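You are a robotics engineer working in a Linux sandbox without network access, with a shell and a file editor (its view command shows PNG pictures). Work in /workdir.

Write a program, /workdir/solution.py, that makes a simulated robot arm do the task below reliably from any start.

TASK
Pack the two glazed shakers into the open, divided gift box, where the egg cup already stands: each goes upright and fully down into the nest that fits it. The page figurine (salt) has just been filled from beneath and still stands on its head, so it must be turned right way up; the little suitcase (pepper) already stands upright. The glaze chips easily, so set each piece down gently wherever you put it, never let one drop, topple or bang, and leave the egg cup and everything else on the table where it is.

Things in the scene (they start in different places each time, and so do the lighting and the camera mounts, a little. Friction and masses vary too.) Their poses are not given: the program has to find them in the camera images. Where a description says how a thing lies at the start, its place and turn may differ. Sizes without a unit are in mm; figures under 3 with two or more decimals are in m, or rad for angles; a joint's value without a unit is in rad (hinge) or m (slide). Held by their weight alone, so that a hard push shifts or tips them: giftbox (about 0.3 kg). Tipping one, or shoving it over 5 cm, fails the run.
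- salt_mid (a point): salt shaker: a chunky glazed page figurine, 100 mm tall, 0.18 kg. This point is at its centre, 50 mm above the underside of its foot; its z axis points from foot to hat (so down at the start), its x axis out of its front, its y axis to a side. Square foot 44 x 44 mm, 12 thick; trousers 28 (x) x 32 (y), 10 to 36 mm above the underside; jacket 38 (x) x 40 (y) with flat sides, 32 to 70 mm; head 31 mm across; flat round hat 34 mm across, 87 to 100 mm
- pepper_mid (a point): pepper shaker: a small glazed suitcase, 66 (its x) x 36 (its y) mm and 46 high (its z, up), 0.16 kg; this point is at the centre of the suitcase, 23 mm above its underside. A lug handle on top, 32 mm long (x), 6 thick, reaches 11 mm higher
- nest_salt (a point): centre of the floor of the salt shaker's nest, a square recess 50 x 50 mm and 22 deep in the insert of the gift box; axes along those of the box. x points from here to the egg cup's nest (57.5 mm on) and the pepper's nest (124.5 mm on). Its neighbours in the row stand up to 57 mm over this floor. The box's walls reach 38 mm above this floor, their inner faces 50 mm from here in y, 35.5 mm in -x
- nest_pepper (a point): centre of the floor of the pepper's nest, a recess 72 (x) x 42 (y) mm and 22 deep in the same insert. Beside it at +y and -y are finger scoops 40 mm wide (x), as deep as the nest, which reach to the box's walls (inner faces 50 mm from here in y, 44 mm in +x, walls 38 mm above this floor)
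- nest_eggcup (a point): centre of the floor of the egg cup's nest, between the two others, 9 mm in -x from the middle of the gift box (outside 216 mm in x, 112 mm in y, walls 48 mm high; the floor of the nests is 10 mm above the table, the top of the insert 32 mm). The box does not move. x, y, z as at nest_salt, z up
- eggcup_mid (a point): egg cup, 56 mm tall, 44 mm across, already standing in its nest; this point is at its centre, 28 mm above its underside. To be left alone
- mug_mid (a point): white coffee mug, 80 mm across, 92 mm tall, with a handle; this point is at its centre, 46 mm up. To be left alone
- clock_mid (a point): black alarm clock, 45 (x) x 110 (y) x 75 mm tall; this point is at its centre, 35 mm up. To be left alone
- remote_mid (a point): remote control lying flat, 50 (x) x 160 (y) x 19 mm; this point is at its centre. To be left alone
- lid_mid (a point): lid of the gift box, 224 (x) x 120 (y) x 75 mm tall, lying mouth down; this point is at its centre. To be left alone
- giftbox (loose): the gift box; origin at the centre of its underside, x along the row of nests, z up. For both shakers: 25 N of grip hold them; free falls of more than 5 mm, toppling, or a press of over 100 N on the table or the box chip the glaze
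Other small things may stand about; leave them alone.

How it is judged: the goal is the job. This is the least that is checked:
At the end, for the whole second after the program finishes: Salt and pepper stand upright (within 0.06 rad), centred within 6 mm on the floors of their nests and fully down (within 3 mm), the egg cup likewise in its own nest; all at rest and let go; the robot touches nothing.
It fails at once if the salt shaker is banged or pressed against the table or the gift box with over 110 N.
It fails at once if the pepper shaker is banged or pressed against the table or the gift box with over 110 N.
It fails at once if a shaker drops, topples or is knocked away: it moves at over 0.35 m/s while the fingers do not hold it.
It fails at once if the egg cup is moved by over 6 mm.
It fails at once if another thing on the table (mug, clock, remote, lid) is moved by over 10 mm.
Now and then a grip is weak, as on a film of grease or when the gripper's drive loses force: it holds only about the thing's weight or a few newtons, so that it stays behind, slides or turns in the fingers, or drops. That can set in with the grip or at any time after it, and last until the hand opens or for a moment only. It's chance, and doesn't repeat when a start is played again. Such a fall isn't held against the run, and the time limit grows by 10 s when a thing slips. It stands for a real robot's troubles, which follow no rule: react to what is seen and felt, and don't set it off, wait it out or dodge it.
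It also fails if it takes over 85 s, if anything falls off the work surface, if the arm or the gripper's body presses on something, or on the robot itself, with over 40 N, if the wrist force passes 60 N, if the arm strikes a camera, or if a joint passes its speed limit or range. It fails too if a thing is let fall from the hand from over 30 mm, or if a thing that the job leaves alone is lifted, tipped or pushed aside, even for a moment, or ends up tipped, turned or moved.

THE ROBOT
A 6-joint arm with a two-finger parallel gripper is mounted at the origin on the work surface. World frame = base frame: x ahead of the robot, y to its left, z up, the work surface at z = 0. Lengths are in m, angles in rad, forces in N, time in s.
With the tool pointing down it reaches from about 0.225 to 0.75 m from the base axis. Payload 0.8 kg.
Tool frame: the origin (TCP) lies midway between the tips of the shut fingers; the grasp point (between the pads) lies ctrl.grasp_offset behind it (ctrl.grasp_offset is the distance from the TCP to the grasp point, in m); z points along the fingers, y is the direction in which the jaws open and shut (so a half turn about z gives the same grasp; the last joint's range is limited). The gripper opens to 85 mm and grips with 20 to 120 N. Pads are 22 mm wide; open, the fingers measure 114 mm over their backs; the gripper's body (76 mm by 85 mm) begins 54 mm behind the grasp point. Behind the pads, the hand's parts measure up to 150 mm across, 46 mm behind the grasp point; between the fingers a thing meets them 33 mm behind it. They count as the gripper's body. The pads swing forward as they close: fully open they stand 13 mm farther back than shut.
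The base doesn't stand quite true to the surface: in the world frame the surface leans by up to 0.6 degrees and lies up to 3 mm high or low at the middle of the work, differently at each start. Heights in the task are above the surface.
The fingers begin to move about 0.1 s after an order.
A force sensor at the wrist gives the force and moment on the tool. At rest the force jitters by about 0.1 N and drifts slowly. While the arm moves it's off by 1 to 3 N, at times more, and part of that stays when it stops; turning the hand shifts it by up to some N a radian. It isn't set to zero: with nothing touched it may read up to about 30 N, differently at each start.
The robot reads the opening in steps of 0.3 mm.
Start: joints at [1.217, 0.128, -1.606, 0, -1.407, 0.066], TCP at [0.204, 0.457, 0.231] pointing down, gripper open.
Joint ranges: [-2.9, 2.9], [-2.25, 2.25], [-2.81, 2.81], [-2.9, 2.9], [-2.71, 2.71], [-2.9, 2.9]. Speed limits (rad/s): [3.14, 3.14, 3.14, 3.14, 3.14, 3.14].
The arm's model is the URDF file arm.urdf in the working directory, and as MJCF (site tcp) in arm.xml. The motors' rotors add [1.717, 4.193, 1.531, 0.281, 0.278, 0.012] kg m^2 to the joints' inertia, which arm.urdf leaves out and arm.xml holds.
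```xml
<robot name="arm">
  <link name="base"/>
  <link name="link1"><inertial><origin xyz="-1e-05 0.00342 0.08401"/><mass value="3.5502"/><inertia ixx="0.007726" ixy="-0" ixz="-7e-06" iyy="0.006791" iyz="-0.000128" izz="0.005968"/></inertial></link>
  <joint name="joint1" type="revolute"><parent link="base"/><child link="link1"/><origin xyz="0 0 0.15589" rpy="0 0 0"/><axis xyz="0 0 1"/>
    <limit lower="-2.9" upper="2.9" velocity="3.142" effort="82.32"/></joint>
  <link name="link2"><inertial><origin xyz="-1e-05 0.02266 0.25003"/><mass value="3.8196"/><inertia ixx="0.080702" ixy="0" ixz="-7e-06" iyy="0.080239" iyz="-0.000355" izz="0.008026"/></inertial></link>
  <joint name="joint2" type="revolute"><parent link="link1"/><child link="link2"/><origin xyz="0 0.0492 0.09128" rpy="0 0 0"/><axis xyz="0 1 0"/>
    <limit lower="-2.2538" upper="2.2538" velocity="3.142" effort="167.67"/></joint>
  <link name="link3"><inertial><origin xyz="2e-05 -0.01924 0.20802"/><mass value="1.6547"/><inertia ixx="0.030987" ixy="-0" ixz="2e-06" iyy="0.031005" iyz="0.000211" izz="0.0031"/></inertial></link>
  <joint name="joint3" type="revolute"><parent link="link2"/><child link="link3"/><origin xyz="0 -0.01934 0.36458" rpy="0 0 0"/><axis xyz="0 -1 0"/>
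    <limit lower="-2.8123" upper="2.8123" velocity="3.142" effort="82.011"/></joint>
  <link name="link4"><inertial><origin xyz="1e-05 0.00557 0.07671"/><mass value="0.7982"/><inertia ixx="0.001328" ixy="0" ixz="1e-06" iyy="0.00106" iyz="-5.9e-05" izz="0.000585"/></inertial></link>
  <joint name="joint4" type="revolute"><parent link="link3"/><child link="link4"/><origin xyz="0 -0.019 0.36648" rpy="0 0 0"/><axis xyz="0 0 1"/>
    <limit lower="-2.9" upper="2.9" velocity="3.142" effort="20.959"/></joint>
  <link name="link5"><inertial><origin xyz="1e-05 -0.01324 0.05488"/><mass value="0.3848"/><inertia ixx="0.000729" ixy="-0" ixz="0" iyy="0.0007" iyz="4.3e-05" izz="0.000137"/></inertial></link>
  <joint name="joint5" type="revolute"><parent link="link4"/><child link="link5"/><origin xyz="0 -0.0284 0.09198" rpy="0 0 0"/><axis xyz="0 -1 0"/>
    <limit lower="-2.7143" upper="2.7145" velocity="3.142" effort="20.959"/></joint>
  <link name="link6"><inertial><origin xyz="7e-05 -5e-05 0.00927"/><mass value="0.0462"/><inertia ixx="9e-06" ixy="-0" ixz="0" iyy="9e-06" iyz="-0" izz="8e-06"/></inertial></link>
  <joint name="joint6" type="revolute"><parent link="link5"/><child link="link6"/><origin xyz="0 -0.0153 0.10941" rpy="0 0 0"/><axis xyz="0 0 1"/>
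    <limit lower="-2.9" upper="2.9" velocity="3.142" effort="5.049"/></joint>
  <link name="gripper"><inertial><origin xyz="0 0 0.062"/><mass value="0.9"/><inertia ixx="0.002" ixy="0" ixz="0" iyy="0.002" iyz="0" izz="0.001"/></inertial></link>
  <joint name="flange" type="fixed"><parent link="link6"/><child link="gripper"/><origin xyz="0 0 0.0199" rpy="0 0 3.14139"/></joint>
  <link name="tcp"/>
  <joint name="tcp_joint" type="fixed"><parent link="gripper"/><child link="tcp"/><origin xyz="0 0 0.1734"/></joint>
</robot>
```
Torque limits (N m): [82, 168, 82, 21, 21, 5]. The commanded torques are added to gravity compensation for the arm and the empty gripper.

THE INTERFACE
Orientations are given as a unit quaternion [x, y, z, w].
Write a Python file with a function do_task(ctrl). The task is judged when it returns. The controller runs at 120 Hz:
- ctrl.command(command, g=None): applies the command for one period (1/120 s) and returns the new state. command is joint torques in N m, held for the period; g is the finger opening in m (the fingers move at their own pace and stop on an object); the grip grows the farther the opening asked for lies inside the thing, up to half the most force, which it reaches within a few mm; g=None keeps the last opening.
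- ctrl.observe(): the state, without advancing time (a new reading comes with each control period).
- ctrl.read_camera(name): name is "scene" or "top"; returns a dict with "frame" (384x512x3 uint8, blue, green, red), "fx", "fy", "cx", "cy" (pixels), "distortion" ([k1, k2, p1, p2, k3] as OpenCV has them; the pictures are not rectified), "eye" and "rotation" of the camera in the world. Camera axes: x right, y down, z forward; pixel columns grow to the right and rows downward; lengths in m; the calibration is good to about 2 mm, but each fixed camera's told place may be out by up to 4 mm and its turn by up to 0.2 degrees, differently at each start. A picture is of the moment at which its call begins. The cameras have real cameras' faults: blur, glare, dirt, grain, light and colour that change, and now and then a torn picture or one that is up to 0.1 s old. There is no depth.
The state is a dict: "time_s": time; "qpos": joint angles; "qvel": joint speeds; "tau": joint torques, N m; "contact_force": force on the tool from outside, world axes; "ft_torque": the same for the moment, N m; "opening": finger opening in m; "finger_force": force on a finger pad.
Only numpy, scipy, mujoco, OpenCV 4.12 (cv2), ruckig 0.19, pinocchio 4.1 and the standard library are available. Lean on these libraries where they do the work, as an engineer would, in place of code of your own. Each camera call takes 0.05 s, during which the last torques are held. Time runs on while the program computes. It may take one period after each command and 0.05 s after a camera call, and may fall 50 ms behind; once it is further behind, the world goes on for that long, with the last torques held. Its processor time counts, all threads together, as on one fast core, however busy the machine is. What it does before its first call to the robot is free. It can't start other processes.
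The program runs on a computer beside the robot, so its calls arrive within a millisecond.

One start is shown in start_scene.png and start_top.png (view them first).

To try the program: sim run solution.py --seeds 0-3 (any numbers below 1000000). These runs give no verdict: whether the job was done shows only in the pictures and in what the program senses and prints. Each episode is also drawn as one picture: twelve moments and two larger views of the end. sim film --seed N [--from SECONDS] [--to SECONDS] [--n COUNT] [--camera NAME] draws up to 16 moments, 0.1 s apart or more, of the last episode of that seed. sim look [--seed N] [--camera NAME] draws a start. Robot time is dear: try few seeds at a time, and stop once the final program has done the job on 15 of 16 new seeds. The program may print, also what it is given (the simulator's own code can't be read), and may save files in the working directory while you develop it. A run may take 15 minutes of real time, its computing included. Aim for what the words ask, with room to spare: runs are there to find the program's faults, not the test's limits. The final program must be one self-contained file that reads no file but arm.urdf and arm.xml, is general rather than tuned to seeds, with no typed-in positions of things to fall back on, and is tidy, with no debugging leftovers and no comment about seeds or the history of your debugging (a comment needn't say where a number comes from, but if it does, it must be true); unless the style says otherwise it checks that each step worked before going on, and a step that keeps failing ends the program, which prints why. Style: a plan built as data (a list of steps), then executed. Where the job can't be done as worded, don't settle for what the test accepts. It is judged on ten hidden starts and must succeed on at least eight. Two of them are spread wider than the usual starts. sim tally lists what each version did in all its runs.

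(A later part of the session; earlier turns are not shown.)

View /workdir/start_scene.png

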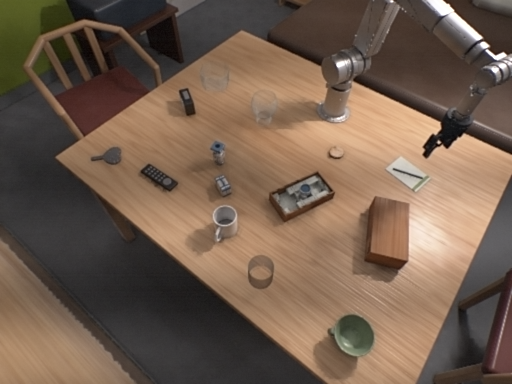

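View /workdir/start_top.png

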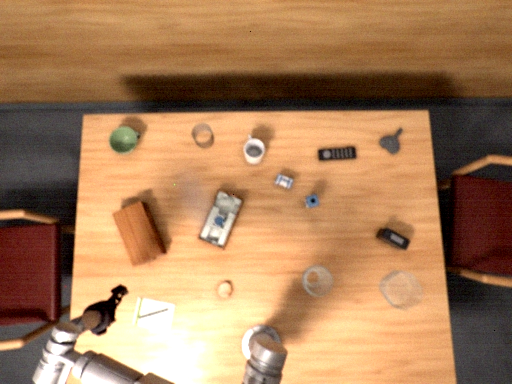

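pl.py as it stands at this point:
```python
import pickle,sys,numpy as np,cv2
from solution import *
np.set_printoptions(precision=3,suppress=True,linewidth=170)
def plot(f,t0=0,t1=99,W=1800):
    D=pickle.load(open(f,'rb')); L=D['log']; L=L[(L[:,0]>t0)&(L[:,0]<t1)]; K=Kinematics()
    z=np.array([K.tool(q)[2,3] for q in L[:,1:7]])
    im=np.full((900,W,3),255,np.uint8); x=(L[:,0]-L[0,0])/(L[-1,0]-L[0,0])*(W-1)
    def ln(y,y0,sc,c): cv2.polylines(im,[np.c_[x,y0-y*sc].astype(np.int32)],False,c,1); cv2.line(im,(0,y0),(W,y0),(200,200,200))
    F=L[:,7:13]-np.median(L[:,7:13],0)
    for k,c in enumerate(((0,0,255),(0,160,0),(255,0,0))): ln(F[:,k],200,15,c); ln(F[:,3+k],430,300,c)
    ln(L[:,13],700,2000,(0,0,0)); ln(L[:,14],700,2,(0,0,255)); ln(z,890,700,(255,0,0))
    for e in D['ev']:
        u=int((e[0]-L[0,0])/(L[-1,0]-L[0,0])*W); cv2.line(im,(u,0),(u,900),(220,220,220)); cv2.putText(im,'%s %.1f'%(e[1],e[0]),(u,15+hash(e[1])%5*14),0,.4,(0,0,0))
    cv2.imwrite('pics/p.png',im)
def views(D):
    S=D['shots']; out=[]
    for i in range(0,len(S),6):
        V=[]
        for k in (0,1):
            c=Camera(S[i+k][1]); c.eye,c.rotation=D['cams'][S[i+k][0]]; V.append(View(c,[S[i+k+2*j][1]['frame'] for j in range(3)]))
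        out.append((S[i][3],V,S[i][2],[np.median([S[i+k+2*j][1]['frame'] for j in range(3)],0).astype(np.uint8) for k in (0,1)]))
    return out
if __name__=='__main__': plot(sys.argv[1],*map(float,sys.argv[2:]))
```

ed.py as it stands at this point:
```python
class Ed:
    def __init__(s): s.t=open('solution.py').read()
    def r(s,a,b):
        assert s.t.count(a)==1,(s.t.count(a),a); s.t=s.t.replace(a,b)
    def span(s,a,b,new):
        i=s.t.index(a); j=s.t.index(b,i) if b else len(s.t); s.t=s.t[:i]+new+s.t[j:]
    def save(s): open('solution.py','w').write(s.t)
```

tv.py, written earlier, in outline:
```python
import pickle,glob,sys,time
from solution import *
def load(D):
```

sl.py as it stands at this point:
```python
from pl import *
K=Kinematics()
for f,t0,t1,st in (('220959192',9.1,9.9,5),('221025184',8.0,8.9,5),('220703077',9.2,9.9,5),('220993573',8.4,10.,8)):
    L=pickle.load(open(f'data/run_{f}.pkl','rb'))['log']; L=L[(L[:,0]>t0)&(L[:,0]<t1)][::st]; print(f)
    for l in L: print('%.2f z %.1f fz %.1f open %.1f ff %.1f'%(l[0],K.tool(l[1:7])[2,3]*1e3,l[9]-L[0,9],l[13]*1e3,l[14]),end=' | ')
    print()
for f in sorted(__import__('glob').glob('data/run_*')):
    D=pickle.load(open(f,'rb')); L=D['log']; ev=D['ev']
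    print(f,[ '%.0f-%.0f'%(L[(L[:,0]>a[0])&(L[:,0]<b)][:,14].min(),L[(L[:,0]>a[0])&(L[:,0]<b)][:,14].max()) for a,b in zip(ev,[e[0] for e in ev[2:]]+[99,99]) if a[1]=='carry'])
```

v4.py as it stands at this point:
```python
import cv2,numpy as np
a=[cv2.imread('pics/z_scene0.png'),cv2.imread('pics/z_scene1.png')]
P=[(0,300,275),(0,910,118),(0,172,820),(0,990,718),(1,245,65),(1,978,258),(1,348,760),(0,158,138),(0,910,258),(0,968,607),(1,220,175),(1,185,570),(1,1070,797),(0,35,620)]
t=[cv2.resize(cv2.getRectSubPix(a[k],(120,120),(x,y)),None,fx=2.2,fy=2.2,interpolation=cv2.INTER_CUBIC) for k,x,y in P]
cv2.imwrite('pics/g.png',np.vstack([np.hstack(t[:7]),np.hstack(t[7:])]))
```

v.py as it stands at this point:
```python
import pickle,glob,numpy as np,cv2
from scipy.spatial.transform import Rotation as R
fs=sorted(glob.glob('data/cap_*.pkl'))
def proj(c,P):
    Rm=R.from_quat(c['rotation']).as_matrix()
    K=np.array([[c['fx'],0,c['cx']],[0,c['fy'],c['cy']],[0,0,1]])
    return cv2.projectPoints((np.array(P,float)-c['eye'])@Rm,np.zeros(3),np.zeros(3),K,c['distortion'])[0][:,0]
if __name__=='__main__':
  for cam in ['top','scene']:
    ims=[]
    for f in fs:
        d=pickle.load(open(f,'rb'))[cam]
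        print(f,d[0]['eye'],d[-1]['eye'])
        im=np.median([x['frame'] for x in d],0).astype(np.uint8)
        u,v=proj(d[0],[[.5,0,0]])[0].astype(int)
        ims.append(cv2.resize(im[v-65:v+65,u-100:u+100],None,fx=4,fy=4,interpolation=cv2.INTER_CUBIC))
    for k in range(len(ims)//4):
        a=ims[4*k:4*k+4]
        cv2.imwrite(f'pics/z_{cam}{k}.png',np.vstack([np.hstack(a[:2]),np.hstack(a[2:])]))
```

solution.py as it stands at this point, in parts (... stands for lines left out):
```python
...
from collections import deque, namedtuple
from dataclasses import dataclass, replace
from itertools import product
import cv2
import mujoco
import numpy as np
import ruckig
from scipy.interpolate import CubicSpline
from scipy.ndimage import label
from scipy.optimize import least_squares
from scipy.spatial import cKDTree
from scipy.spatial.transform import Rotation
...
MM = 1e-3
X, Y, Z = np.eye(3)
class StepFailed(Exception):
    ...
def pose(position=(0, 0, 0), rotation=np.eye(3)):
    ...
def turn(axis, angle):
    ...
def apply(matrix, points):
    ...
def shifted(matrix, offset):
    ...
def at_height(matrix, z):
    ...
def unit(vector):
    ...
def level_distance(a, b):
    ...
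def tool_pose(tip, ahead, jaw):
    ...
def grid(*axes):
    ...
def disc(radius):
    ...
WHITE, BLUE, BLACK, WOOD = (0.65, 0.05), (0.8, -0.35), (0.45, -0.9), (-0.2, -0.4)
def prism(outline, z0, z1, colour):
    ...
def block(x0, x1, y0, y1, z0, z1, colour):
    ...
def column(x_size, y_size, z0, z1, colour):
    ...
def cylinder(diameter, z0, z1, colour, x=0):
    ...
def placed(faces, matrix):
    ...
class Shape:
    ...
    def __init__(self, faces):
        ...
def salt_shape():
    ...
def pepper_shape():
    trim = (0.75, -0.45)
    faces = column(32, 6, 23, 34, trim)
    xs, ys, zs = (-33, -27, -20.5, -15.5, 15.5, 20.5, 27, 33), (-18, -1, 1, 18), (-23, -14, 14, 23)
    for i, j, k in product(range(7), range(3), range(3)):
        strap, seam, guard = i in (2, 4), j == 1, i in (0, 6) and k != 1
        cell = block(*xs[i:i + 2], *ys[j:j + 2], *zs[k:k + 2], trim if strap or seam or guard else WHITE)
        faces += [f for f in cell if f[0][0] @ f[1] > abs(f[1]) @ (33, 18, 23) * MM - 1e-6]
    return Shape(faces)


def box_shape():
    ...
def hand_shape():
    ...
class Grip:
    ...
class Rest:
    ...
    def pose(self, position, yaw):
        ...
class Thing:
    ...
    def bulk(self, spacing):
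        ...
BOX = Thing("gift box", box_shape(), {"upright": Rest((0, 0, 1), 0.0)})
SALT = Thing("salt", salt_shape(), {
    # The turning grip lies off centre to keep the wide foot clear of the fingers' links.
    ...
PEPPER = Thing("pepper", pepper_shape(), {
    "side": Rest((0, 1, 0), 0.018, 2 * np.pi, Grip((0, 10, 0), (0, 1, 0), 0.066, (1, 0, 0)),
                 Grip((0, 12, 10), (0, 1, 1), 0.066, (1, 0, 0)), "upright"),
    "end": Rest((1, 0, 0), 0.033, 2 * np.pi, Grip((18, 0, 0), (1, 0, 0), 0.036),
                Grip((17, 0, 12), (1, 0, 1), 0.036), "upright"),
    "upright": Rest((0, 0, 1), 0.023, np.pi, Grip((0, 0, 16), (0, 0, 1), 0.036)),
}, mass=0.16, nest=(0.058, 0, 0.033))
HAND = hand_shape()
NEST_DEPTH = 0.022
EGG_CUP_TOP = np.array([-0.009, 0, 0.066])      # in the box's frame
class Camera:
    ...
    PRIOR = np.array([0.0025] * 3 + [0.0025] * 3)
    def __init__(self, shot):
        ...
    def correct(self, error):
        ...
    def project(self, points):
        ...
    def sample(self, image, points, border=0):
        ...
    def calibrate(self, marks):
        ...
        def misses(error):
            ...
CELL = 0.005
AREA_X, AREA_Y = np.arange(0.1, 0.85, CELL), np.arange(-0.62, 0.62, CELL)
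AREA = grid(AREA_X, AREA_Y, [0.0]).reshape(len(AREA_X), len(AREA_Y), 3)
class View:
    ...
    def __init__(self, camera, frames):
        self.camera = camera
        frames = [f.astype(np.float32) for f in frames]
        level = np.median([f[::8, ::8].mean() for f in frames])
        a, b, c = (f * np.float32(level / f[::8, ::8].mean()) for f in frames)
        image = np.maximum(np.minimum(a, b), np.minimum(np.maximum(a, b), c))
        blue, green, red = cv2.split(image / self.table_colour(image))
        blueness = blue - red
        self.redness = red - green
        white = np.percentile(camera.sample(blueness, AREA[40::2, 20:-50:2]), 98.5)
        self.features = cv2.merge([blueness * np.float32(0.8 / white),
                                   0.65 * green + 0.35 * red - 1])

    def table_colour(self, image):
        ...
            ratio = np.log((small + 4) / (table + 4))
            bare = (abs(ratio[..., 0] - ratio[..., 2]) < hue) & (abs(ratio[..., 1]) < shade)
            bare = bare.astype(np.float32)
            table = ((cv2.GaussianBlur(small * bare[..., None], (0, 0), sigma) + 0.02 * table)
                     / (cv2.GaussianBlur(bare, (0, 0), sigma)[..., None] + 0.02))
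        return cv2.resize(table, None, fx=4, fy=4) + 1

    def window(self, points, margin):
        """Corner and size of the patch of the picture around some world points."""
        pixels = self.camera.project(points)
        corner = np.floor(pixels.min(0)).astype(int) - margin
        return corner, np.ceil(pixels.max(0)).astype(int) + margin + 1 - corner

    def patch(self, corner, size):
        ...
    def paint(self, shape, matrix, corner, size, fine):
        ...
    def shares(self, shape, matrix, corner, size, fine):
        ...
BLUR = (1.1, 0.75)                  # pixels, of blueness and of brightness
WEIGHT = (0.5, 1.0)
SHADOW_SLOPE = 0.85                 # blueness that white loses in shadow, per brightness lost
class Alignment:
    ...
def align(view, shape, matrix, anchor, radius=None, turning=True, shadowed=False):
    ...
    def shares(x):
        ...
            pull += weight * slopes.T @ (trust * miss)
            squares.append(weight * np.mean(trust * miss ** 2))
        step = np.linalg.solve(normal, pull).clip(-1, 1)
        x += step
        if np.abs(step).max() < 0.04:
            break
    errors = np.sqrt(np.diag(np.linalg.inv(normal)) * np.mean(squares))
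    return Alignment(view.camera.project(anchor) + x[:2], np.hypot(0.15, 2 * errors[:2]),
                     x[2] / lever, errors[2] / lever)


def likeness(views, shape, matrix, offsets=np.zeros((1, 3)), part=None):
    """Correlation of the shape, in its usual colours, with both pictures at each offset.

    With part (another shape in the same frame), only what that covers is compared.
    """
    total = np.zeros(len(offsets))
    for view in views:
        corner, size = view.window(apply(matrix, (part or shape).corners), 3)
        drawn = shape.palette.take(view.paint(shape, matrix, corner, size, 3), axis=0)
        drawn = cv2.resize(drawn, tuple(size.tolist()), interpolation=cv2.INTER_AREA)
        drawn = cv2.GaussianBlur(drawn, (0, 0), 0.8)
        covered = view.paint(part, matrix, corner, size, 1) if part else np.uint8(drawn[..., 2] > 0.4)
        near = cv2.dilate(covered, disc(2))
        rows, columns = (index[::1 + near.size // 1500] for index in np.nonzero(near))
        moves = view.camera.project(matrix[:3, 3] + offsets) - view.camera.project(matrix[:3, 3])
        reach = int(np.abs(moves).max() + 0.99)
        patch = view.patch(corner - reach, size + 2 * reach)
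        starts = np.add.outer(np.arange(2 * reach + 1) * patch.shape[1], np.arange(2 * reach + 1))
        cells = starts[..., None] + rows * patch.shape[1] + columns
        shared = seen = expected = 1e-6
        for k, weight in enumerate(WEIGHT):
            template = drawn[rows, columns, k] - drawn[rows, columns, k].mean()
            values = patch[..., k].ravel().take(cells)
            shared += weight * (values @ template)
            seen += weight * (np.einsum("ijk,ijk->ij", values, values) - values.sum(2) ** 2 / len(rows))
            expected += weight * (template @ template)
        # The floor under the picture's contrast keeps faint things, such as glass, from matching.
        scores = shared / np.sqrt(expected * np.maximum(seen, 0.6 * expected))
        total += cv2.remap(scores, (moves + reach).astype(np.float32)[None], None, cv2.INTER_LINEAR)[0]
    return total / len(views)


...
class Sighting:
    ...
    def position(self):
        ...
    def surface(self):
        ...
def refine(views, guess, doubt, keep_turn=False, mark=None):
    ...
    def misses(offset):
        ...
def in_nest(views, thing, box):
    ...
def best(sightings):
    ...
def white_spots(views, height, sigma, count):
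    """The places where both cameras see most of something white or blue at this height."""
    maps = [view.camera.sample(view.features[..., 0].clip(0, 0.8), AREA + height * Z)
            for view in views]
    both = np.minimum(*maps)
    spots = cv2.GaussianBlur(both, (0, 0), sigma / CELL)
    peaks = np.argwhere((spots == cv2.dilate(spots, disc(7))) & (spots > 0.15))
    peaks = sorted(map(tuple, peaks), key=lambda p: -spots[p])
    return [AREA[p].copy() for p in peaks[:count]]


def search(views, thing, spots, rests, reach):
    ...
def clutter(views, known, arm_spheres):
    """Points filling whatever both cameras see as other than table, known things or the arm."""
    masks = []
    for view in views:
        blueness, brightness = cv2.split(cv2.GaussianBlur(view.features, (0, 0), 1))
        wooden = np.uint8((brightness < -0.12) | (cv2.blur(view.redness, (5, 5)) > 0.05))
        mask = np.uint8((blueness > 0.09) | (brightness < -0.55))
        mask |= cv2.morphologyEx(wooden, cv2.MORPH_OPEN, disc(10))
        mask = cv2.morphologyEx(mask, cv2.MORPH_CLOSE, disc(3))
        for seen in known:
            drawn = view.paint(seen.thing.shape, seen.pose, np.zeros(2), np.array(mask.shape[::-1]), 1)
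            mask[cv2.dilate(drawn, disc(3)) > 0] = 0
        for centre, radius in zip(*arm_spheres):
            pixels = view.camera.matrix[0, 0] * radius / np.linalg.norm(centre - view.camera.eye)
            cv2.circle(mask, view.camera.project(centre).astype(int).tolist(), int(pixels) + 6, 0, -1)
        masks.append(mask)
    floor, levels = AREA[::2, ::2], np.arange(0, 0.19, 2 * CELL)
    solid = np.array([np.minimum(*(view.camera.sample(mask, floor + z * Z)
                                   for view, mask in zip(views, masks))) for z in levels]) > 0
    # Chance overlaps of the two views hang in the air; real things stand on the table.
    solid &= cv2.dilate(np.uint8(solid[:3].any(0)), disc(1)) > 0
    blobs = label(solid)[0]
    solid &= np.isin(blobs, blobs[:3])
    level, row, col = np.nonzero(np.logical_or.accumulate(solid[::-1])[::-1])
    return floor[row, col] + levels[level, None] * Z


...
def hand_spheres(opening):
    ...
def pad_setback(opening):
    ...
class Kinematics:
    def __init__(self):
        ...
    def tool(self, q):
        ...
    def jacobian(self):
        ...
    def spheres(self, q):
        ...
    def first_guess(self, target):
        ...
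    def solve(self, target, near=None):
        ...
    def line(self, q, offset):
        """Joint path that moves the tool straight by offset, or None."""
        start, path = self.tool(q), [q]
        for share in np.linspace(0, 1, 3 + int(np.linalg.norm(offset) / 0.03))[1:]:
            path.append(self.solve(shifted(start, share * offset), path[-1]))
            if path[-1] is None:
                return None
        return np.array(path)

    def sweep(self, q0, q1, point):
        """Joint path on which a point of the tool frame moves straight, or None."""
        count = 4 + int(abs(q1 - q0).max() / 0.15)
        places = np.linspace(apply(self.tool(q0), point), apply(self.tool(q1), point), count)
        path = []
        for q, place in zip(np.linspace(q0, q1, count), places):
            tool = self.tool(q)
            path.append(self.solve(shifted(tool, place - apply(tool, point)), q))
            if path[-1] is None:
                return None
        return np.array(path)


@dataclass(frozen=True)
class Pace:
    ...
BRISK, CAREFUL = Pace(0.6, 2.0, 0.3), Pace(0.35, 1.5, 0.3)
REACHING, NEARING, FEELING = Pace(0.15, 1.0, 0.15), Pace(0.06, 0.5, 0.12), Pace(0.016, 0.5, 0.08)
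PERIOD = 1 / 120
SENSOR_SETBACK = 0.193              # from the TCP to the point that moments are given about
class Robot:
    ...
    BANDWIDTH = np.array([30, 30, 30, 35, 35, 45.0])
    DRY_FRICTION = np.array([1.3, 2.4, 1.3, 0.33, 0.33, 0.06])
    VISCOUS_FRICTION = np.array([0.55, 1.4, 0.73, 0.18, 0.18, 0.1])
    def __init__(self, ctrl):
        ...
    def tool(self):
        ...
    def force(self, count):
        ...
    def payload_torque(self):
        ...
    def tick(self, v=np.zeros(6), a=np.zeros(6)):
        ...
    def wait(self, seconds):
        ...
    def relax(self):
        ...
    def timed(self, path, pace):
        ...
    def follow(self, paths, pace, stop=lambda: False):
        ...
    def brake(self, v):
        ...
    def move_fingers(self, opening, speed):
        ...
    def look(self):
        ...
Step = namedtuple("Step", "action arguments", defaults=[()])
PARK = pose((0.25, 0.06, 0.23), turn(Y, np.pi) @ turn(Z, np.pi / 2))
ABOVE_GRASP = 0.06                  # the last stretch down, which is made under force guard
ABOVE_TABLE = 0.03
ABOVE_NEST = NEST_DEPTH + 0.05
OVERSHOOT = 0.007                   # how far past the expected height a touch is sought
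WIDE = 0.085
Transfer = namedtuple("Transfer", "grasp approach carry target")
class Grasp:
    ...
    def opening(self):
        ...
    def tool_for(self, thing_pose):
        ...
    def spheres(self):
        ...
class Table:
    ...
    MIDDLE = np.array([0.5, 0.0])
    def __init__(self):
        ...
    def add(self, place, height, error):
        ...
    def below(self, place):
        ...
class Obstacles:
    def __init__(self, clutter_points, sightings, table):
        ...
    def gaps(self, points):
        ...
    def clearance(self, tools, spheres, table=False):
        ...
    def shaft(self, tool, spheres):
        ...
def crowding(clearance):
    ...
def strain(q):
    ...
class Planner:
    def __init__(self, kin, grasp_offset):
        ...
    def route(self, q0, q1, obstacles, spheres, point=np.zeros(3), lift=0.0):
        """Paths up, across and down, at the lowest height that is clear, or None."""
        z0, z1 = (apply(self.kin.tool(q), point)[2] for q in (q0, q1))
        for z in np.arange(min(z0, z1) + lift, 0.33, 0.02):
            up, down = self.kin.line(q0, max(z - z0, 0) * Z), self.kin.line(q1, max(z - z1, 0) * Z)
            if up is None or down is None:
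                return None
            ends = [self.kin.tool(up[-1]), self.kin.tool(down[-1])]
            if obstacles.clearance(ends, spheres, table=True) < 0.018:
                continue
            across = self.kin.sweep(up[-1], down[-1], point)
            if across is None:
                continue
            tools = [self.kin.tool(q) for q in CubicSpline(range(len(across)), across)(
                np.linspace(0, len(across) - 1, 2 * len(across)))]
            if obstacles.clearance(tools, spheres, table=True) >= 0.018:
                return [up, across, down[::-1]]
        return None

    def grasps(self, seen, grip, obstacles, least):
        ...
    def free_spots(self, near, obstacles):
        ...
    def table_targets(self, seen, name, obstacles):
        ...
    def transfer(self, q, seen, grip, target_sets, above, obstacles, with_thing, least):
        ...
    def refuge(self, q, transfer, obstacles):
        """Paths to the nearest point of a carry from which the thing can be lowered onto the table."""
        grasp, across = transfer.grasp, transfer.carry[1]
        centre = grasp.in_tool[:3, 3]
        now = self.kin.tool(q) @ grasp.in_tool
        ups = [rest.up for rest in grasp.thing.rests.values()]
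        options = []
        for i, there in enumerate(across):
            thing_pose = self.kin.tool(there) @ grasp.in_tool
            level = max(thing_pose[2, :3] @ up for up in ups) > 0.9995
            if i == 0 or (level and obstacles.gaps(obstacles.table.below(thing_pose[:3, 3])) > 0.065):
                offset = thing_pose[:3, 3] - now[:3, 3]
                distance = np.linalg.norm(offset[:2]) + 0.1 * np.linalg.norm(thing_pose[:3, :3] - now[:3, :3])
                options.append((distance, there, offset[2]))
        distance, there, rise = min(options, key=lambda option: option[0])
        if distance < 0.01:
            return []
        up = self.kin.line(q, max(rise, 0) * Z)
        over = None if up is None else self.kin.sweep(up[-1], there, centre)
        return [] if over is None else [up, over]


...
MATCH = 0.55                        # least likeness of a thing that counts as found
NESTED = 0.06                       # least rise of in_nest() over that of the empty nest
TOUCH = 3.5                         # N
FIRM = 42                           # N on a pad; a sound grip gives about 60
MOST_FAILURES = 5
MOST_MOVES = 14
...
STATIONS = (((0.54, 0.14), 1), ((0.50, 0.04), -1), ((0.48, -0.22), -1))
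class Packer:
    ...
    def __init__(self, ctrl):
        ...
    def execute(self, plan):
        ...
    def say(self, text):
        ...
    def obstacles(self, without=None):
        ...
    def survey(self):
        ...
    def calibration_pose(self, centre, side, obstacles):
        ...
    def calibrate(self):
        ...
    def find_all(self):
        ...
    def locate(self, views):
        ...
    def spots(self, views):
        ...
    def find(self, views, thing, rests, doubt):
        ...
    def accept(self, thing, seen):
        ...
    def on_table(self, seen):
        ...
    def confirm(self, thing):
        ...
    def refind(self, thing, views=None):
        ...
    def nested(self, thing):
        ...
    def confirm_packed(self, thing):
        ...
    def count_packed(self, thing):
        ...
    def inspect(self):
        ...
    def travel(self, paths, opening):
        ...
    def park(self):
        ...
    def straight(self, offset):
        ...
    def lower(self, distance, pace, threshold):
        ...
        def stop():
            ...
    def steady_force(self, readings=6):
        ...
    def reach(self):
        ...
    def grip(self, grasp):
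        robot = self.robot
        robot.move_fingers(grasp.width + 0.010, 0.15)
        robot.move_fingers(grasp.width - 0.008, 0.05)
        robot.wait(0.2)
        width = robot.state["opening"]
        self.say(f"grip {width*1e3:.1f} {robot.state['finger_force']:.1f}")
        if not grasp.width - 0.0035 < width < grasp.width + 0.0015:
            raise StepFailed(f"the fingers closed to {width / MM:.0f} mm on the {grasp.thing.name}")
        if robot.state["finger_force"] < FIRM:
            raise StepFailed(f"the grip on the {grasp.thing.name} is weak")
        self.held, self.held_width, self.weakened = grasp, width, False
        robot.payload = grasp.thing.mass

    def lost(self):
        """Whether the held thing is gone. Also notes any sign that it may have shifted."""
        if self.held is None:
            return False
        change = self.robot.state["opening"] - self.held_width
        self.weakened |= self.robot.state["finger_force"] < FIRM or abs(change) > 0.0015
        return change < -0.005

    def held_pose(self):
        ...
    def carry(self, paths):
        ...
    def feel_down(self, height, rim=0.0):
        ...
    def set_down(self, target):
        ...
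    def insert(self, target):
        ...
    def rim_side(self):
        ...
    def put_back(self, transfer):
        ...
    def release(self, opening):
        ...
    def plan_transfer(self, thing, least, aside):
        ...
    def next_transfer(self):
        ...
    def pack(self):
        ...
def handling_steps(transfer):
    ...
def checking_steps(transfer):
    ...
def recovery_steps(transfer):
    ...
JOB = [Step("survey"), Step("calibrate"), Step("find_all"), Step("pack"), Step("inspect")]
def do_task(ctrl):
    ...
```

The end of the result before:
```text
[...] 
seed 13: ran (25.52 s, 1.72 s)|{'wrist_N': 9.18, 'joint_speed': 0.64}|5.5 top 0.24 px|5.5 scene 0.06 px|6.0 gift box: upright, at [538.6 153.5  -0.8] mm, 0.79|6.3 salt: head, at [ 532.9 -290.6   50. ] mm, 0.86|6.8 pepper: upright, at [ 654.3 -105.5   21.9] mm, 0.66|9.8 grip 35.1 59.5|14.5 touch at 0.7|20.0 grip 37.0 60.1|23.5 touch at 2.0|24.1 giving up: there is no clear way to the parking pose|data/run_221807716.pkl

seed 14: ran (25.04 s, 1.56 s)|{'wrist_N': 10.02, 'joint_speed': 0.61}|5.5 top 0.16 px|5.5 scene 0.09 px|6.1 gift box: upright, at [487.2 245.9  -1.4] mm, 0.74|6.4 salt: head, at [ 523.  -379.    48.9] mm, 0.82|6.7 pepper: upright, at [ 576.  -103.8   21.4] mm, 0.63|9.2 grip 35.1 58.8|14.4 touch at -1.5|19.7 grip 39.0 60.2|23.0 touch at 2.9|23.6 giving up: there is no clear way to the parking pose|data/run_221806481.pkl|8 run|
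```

```bash
cd /workdir; cat > v14.py <<'E'
from pl import *
K=Kinematics(); ims=[]
for f in ('221696672','221807716','221806481'):
    D=pickle.load(open(f'data/run_{f}.pkl','rb')); q=D['log'][-1,1:7]; print(q)
    goals = [K.solve(PARK @ pose(rotation=turn(Z, a))) for a in np.arange(4) * np.pi / 2]; goal = min((g for g in goals if g is not None), key=lambda g: abs(g[5] - q[5]))
    for h in (.08,.1,.12,.14,.2):
        up=K.line(q,h*Z); print('  ',h,None if up is None else (up[-1],K.sweep(up[-1],goal,np.zeros(3)) is not None))
for f in ('221735331','221783428'):
    D=pickle.load(open(f'data/run_{f}.pkl','rb')); VS=views(D); V=VS[0][1]
    ims.append(np.hstack([cv2.resize(i[60:330,60:460],None,fx=2.2,fy=2.2,interpolation=cv2.INTER_CUBIC) for i in VS[0][3]]))
    sp=white_spots(V,.035,.035,3); print(sp); g=search(V,BOX,sp,BOX.rests,.032); print([(x.score.round(2),x.position) for x in g[:3]]); b=refine(V,g[0],.005); print(b.score,b.position,[likeness([v],BOX.shape,b.pose) for v in V])
    g=search(V,PEPPER,white_spots(V,.03,.012,24),['upright'],.024); print([(x.score.round(2),x.position,[likeness([v],PEPPER.shape,x.pose) for v in V]) for x in g[:6:2]])
cv2.imwrite('pics/g.png',np.vstack(ims))
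E
python v14.py | sed 's/np.float64\|array//g'
```

View /workdir/pics/g.png

```text
[-0.623  0.906 -1.085  0.615 -1.659 -2.302]
   0.08 (([-0.624,  0.809, -1.056,  0.625, -1.763, -2.228]), False)
   0.1 (([-0.624,  0.789, -1.042,  0.629, -1.791, -2.207]), False)
   0.12 (([-0.624,  0.771, -1.024,  0.634, -1.819, -2.186]), False)
   0.14 (([-0.624,  0.754, -1.004,  0.64 , -1.848, -2.164]), False)
   0.2 (([-0.625,  0.718, -0.925,  0.663, -1.941, -2.091]), False)
[-0.693  0.991 -0.985  0.551 -1.677 -2.35 ]
   0.08 (([-0.693,  0.892, -0.963,  0.561, -1.78 , -2.286]), False)
   0.1 (([-0.693,  0.872, -0.951,  0.565, -1.808, -2.268]), False)
   0.12 (([-0.693,  0.853, -0.935,  0.569, -1.837, -2.249]), False)
   0.14 (([-0.694,  0.837, -0.916,  0.575, -1.867, -2.229]), False)
   0.2 (([-0.694,  0.8  , -0.839,  0.597, -1.962, -2.164]), False)
[-0.767  1.162 -0.687  0.527 -1.823 -2.345]
   0.08 (([-0.768,  1.073, -0.659,  0.545, -1.924, -2.283]), False)
   0.1 (([-0.768,  1.057, -0.642,  0.552, -1.952, -2.265]), False)
   0.12 (([-0.768,  1.043, -0.621,  0.559, -1.982, -2.245]), False)
   0.14 (([-0.769,  1.032, -0.595,  0.568, -2.013, -2.224]), False)
   0.2 (([-0.77 ,  1.018, -0.485,  0.605, -2.118, -2.147]), False)
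[([ 0.215, -0.23 ,  0.   ]), ([ 0.595, -0.29 ,  0.   ]), ([0.1, 0.4, 0. ])]
[((0.4), ([ 0.211, -0.238,  0.   ])), ((0.4), ([ 0.211, -0.238,  0.   ])), ((0.32), ([0.124, 0.392, 0.   ]))]
0.398583322763443 [ 0.209 -0.242 -0.003] [([0.496]), ([0.301])]
[((0.73), ([ 0.595, -0.29 ,  0.023]), [([0.771]), ([0.681])]), ((0.55), ([ 0.347, -0.579,  0.023]), [([0.708]), ([0.401])]), ((0.5), ([ 0.786, -0.551,  0.023]), [([0.731]), ([0.264])])]
[([0.1, 0.4, 0. ]), ([0.435, 0.285, 0.   ]), ([ 0.76, -0.02,  0.  ])]
[((0.65), ([0.439, 0.281, 0.   ])), ((0.62), ([0.439, 0.281, 0.   ])), ((0.43), ([0.132, 0.4  , 0.   ]))]
0.7232887744903564 [ 0.442  0.282 -0.003] [([0.709]), ([0.737])]
[((0.46), ([ 0.653, -0.157,  0.023]), [([0.472]), ([0.477])]), ((0.42), ([ 0.792, -0.553,  0.023]), [([0.463]), ([0.406])]), ((0.39), ([ 0.52 , -0.322,  0.023]), [([0.543]), ([0.243])])]
```

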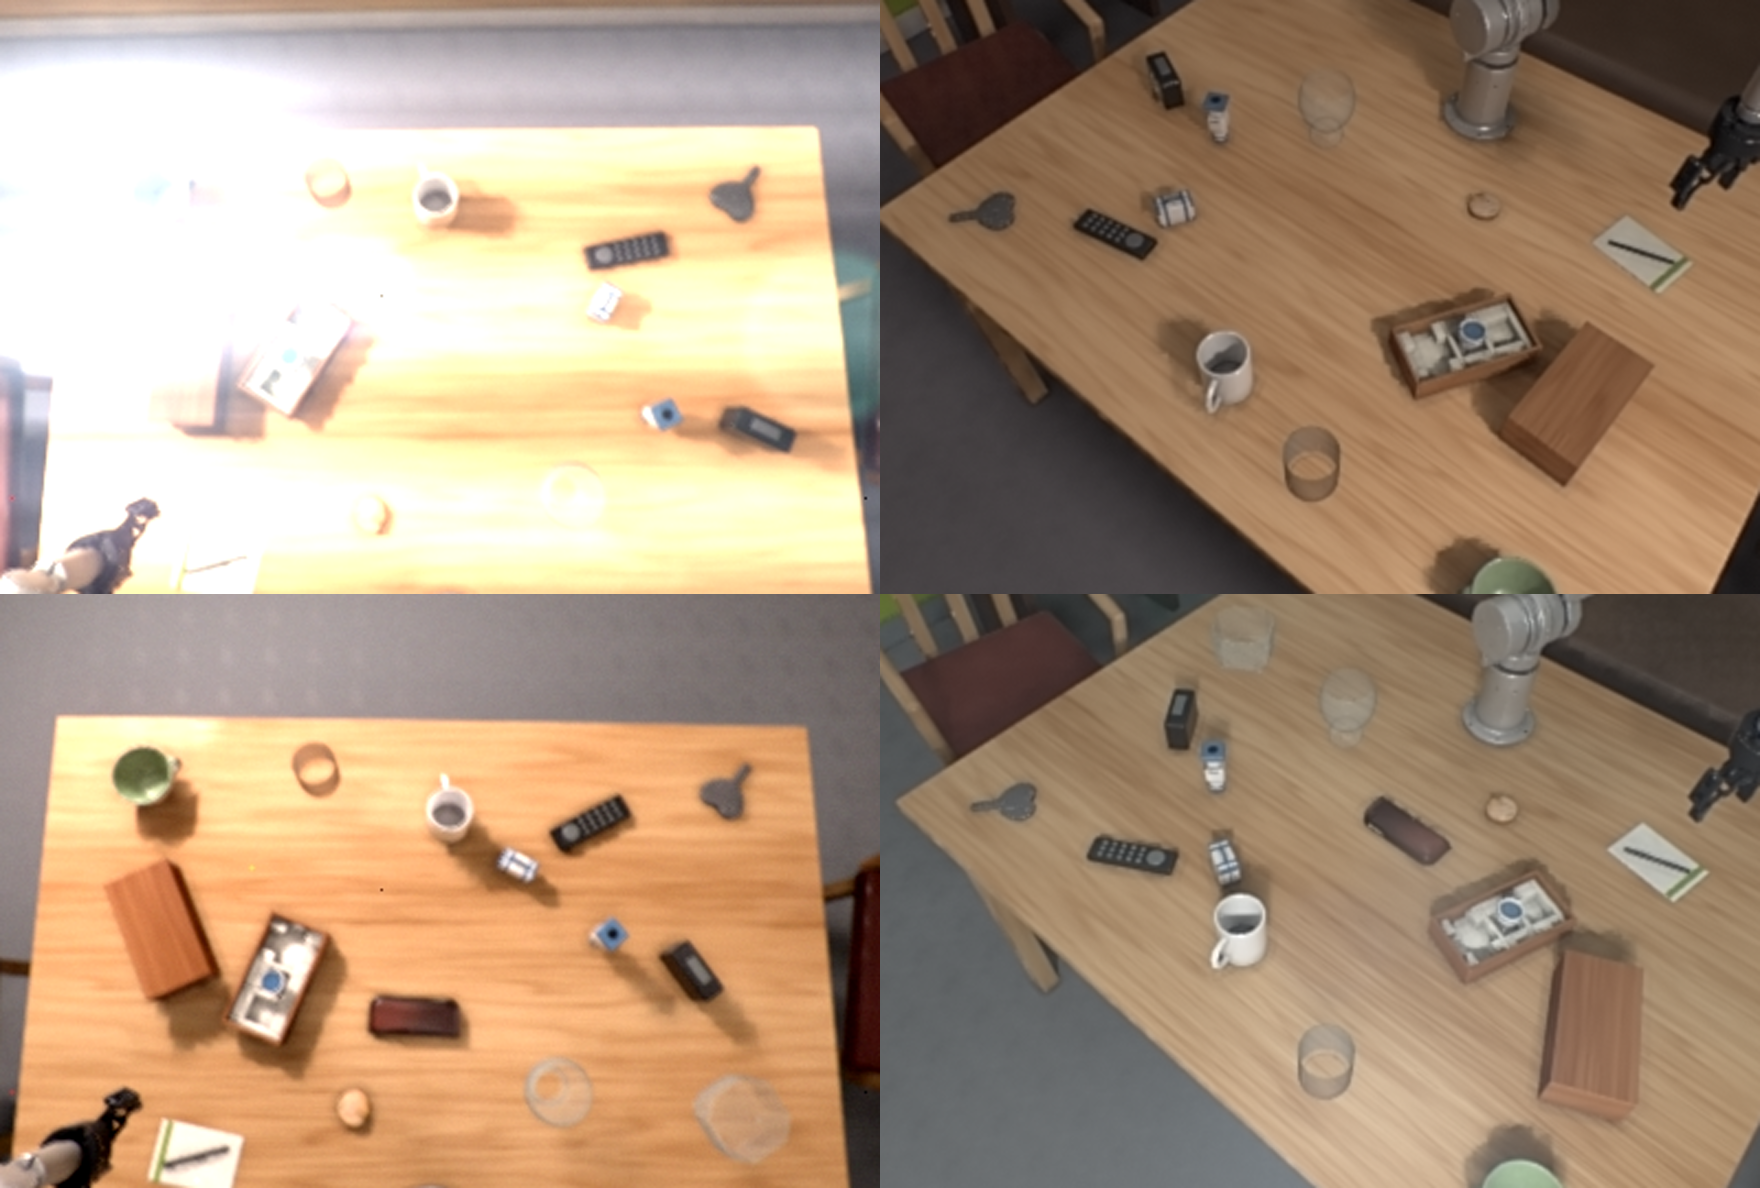

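```bash
cd /workdir; python - <<'E'
from ed import Ed
e=Ed()
e.r("        blue, green, red = cv2.split(image / self.table_colour(image))\n","""        table = self.table_colour(image)
        blue, green, red = cv2.split(image / table)
        # Where glare turns the table itself white, the picture says little.
        palest = cv2.medianBlur(image.min(2).clip(0, 255).astype(np.uint8), 41)
        self.clarity = ((235 - palest.astype(np.float32)) / 50).clip(0.15, 1)
""")
e.r("    def window(self",'''    def clarity_at(self, point):
        return self.camera.sample(self.clarity, point[None, None], border=0.15)[0, 0]

    def window(self''')
e.r('''    return Alignment(view.camera.project(anchor) + x[:2], np.hypot(0.15, 2 * errors[:2]),
                     x[2] / lever, errors[2] / lever)''','''    clarity = view.clarity_at(anchor)
    return Alignment(view.camera.project(anchor) + x[:2], np.hypot(0.15, 2 * errors[:2]) / clarity,
                     x[2] / lever, errors[2] / lever / clarity)''')
e.r("    total = np.zeros(len(offsets))\n","    results = []\n")
e.r('''        total += cv2.remap(scores, (moves + reach).astype(np.float32)[None], None, cv2.INTER_LINEAR)[0]
    return total / len(views)''','''        results.append(cv2.remap(scores, np.float32([moves + reach]), None, cv2.INTER_LINEAR)[0])
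    return np.average(results, axis=0, weights=[view.clarity_at(matrix[:3, 3]) for view in views])''')
e.r('''    maps = [view.camera.sample(view.features[..., 0].clip(0, 0.8), AREA + height * Z)
            for view in views]
''','''    maps = [view.camera.sample((view.features[..., 0] + 1 - view.clarity).clip(0, 0.8), AREA + height * Z)
            for view in views]
''')
e.r("(brightness < -0.55))\n","(brightness < -0.55) | (view.clarity < 0.3))\n")
e.r('''            across = self.kin.sweep(up[-1], down[-1], point)
            if across is None:
                continue
''','''            across = self.kin.sweep(up[-1], down[-1], point)
''')
e.r('''"""Joint path on which a point of the tool frame moves straight, or None."""''','''"""Joint path on which a point of the tool frame moves straight, if the arm allows it."""''')
e.r('''q))
            if path[-1] is None:
                return None
        return np.array(path)


@''','''q))
            if path[-1] is None:
                return np.linspace(q0, q1, count)
        return np.array(path)


@''')
e.r('''        over = None if up is None else self.kin.sweep(up[-1], there, centre)
        return [] if over is None else [up, over]''','''        return [] if up is None else [up, self.kin.sweep(up[-1], there, centre)]''')
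e.save()
E
cat > v15.py <<'E'
from pl import *
from tv import overlay
import glob
r=[]
for f in ('221735331','221783428'):
    D=pickle.load(open(f'data/run_{f}.pkl','rb')); VS=views(D); V=VS[0][1]
    sp=white_spots(V,.035,.035,3); print(sp); g=search(V,BOX,sp,BOX.rests,.032); print([(x.score.round(2),x.position) for x in g[:3]]); b=refine(V,g[0],.005); print(b.score,b.position,[likeness([v],BOX.shape,b.pose) for v in V],V[0].clarity_at(b.position),refine(V,b,.001,True,EGG_CUP_TOP).position)
    sp=white_spots(V,.03,.012,24); print(np.array(sp)[:,:2].tolist())
    g=search(V,PEPPER,sp,['upright'],.024); s=refine(V,g[0],.005); print(s.score,s.position); r.append(np.hstack([overlay(v,PEPPER.shape,s.pose,20,300) for v in V]))
cv2.imwrite('pics/g.png',np.vstack(r))
L=pickle.load(open('data/run_221772190.pkl','rb'))['log']; print(L[(L[:,0]>53)&(L[:,0]<58)][::16,[0,13,14]].T*[[1],[1e3],[1]])
E
python v15.py| sed 's/np.float64\|array//g; s/\(\.[0-9][0-9][0-9]\)[0-9]*/\1/g'
```

View /workdir/pics/g.png

```text
[([0.48, 0.29, 0.  ]), ([0.145, 0.405, 0.   ]), ([0.845, 0.53 , 0.   ])]
[(np.float32(0.69), ([0.508, 0.278, 0.   ])), (np.float32(0.64), ([0.508, 0.278, 0.   ])), (np.float32(0.46), ([0.153, 0.405, 0.   ]))]
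0.717 [ 0.503  0.275 -0.004] [([0.573], dtype=float32), ([0.739], dtype=float32)] 0.15 [ 0.504  0.279 -0.004]
[[0.470, 0.285], [0.555, 0.240], [0.595, -0.289], [0.110, 0.380], [0.180, 0.435], [0.380, -0.379], [0.800, 0.515], [0.845, 0.035], [0.225, -0.244], [0.775, 0.045], [0.795, -0.544], [0.335, -0.585], [0.685, -0.294], [0.700, -0.359], [0.235, 0.155]]
0.721 [ 0.591 -0.293  0.024]
[([0.1, 0.4, 0. ]), ([0.435, 0.285, 0.   ]), ([ 0.76, -0.02,  0.  ])]
[(np.float32(0.65), ([0.439, 0.281, 0.   ])), (np.float32(0.62), ([0.439, 0.281, 0.   ])), (np.float32(0.43), ([0.132, 0.4  , 0.   ]))]
0.723 [ 0.442  0.282 -0.003] [([0.709], dtype=float32), ([0.737], dtype=float32)] 1.0 [ 0.443  0.283 -0.003]
[[0.425, 0.290], [0.115, 0.380], [0.365, 0.290], [0.170, 0.435], [0.650, -0.159], [0.520, -0.309], [0.765, 5.551e-16], [0.785, 0.535], [0.225, -0.489], [0.795, -0.549], [0.220, -0.229], [0.720, -0.254], [0.450, -0.489], [0.845, 0.500]]
0.483 [ 0.651 -0.155  0.025]
[[53.008 53.142 53.275 53.408 53.542 53.675 53.808 53.942 54.075 54.208 54.342 54.475 54.608 54.742 54.875 55.008 55.142 55.275 55.408 55.542 55.675 55.808
  55.942 56.075 56.208 56.342 56.475 56.608 56.742 56.875 57.008 57.142 57.275 57.408 57.542 57.675 57.808 57.942]
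 [39.606 39.284 39.284 39.284 39.284 39.284 39.284 39.284 39.284 39.284 38.64  38.318 38.318 38.318 38.318 38.318 38.318 38.318 38.318 38.318 38.318 38.318
  38.318 38.318 38.318 38.318 38.318 38.318 38.318 38.318 38.318 38.318 38.318 38.318 38.318 38.962 51.842 66.976]
 [56.931 58.521 58.517 58.516 58.515 58.457 58.458 58.459 58.457 58.464 64.798 67.332 67.354 67.354 67.354 67.351 67.356 67.359 67.363 67.372 67.373 67.373
  67.373 67.373 67.373 67.373 67.373 67.373 67.372 67.375 67.373 67.373 67.373 67.599 67.57  41.181  0.     0.   ]]
```

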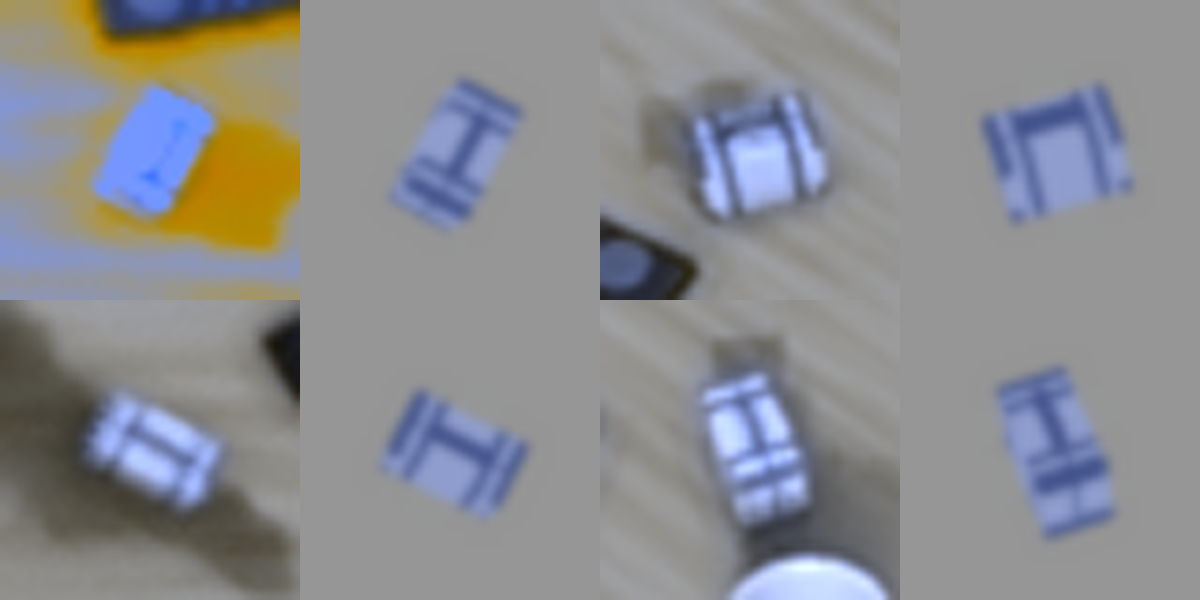

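```bash
cd /workdir; python - <<'E'
from ed import Ed
e=Ed()
e.span("        near = cv2.dilate(covered","        moves =","        # Shadows darken what lies around the thing, so only its blueness is compared there.\n        regions = (cv2.dilate(covered, disc(2)), covered)\n")
e.span("        cells = starts[","            template =",'''        shared = seen = expected = 1e-6
        for k, (weight, region) in enumerate(zip(WEIGHT, regions)):
            rows, columns = (index[::1 + region.size // 1500] for index in np.nonzero(region))
            cells = starts[..., None] + rows * patch.shape[1] + columns
''')
e.r("np.uint8(drawn[..., 2] > 0.4)","np.uint8(drawn[..., 2] > 0.6)")
e.r("trim = (0.75, -0.45)","trim = (0.75, -0.35)")
e.r("abs(change) > 0.0015","not -0.0025 < change < 0.0015")
e.r("grasp.width + 0.0015:","grasp.width + 0.0025:")
e.save()
E
cat > v16.py <<'E'
from pl import *
from tv import load
import glob,multiprocessing as mp
def job(f):
    D=pickle.load(open(f,'rb')); out=[]
    VS=[(0,load(D))] if 'cap' in f else views(D); V=VS[0][1]
    g=search(V,BOX,white_spots(V,.035,.035,3),BOX.rests,.032); bs=sorted([refine(V,x,.005) for x in g[:2]],key=lambda s:-s.score); b=bs[0]
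    s='%s box %.2f/%.2f/%.2f'%(f[-10:-4],b.score,bs[1].score,g[2].score)
    def spots(V): return [p for p in white_spots(V,.03,.012,24) if (abs(apply(np.linalg.inv(b.pose),p))[:2]>(.115,.063)).any()]
    for th,r in((SALT,'head'),(PEPPER,'upright')):
        G=search(V,th,spots(V),[r],.024); R=[refine(V,x,.005) for x in G[:4]]; t=best(R)
        fa=refine(V,next(x for x in G if level_distance(x.position,t.position)>.04),.005)
        oth=[refine(V,x,.003) for x in search(V,th,[t.position*[1,1,0]],[k for k in th.rests if k!=r],.024)[:2]]
        s+=' | %s %.2f false %.2f other %.2f'%(th.name,t.score,fa.score,best(oth).score)
    if 'run' in f:
      for e in D['ev']:
        if e[1]=='confirm':
            r,p=e[3]['salt']; W=[v for v in VS if v[0]>=e[0]][0][1]
            sp=[x for x in spots(W) if level_distance(x,p[:3,3])<.05]
            R=[refine(W,x,.003) for x in search(W,SALT,sp,SALT.rests,.024)[:4]]; t=best(R)
            ang=np.degrees(np.arccos(np.clip(t.pose[:3,2]@p[:3,2],-1,1))) if r=='side' else (np.degrees(np.arctan2(t.pose[1,0],t.pose[0,0])-np.arctan2(p[1,0],p[0,0]))+45)%90-45
            s+=' | %s:%s %.2f/%.2f %.0fdeg %.0fmm'%(r[0],t.rest[0],t.score,max([x.score for x in R if x.rest!=t.rest or x.pose[:3,2]@t.pose[:3,2]<0]+[0]),ang,level_distance(t.position,p[:3,3])*1e3)
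    return s
if __name__=='__main__':
    print('\n'.join(mp.Pool(4).map(job,sorted(glob.glob('data/cap_*'))[:4]+sorted(glob.glob('data/run_221[3478]*')+glob.glob('data/run_22169*')))))
E
OMP_NUM_THREADS=1 python v16.py
```

```text
525773 box 0.76/0.71/0.50 | salt 0.76 false 0.39 other 0.48 | pepper 0.77 false 0.50 other 0.62
726303 box 0.77/0.72/0.47 | salt 0.83 false 0.24 other 0.63 | pepper 0.74 false 0.40 other 0.59
915154 box 0.79/0.74/0.45 | salt 0.80 false 0.37 other 0.51 | pepper 0.74 false 0.50 other 0.63
502395 box 0.81/0.76/0.59 | salt 0.86 false 0.51 other 0.56 | pepper 0.77 false 0.49 other 0.62
397727 box 0.78/0.66/0.46 | salt 0.85 false 0.40 other 0.59 | pepper 0.72 false 0.40 other 0.59 | s:s 0.76/0.43 2deg 2mm | u:u 0.75/0.56 2deg 4mm
401598 box 0.79/0.74/0.44 | salt 0.81 false 0.35 other 0.52 | pepper 0.75 false 0.49 other 0.65 | s:s 0.71/0.37 0deg 2mm | u:u 0.67/0.57 -1deg 2mm
404247 box 0.85/0.77/0.49 | salt 0.88 false 0.44 other 0.59 | pepper 0.85 false 0.47 other 0.68 | s:s 0.82/0.37 0deg 4mm | u:u 0.81/0.60 -4deg 4mm
425182 box 0.78/0.71/0.55 | salt 0.79 false 0.48 other 0.57 | pepper 0.78 false 0.50 other 0.58 | s:s 0.77/0.55 2deg 3mm | u:u 0.78/0.61 -5deg 1mm
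696672 box 0.80/0.70/0.48 | salt 0.83 false 0.46 other 0.56 | pepper 0.82 false 0.49 other 0.66 | s:s 0.72/0.64 0deg 1mm
734047 box 0.80/0.73/0.50 | salt 0.88 false 0.47 other 0.57 | pepper 0.73 false 0.46 other 0.63 | s:s 0.78/0.65 1deg 3mm | u:u 0.81/0.55 -4deg 2mm
735313 box 0.81/0.76/0.50 | salt 0.85 false 0.41 other 0.64 | pepper 0.80 false 0.50 other 0.64 | s:s 0.77/0.63 0deg 2mm | u:u 0.77/0.57 -1deg 2mm
735331 box 0.79/0.69/0.49 | salt 0.82 false 0.50 other 0.65 | pepper 0.79 false 0.38 other 0.65
772190 box 0.74/0.67/0.49 | salt 0.79 false 0.48 other 0.53 | pepper 0.67 false 0.43 other 0.59 | s:s 0.69/0.41 0deg 1mm | u:u 0.73/0.57 2deg 1mm
783428 box 0.79/0.70/0.47 | salt 0.86 false 0.35 other 0.59 | pepper 0.71 false 0.44 other 0.65
806481 box 0.82/0.76/0.49 | salt 0.87 false 0.36 other 0.59 | pepper 0.74 false 0.45 other 0.62
807716 box 0.85/0.78/0.53 | salt 0.92 false 0.36 other 0.63 | pepper 0.78 false 0.48 other 0.64
```

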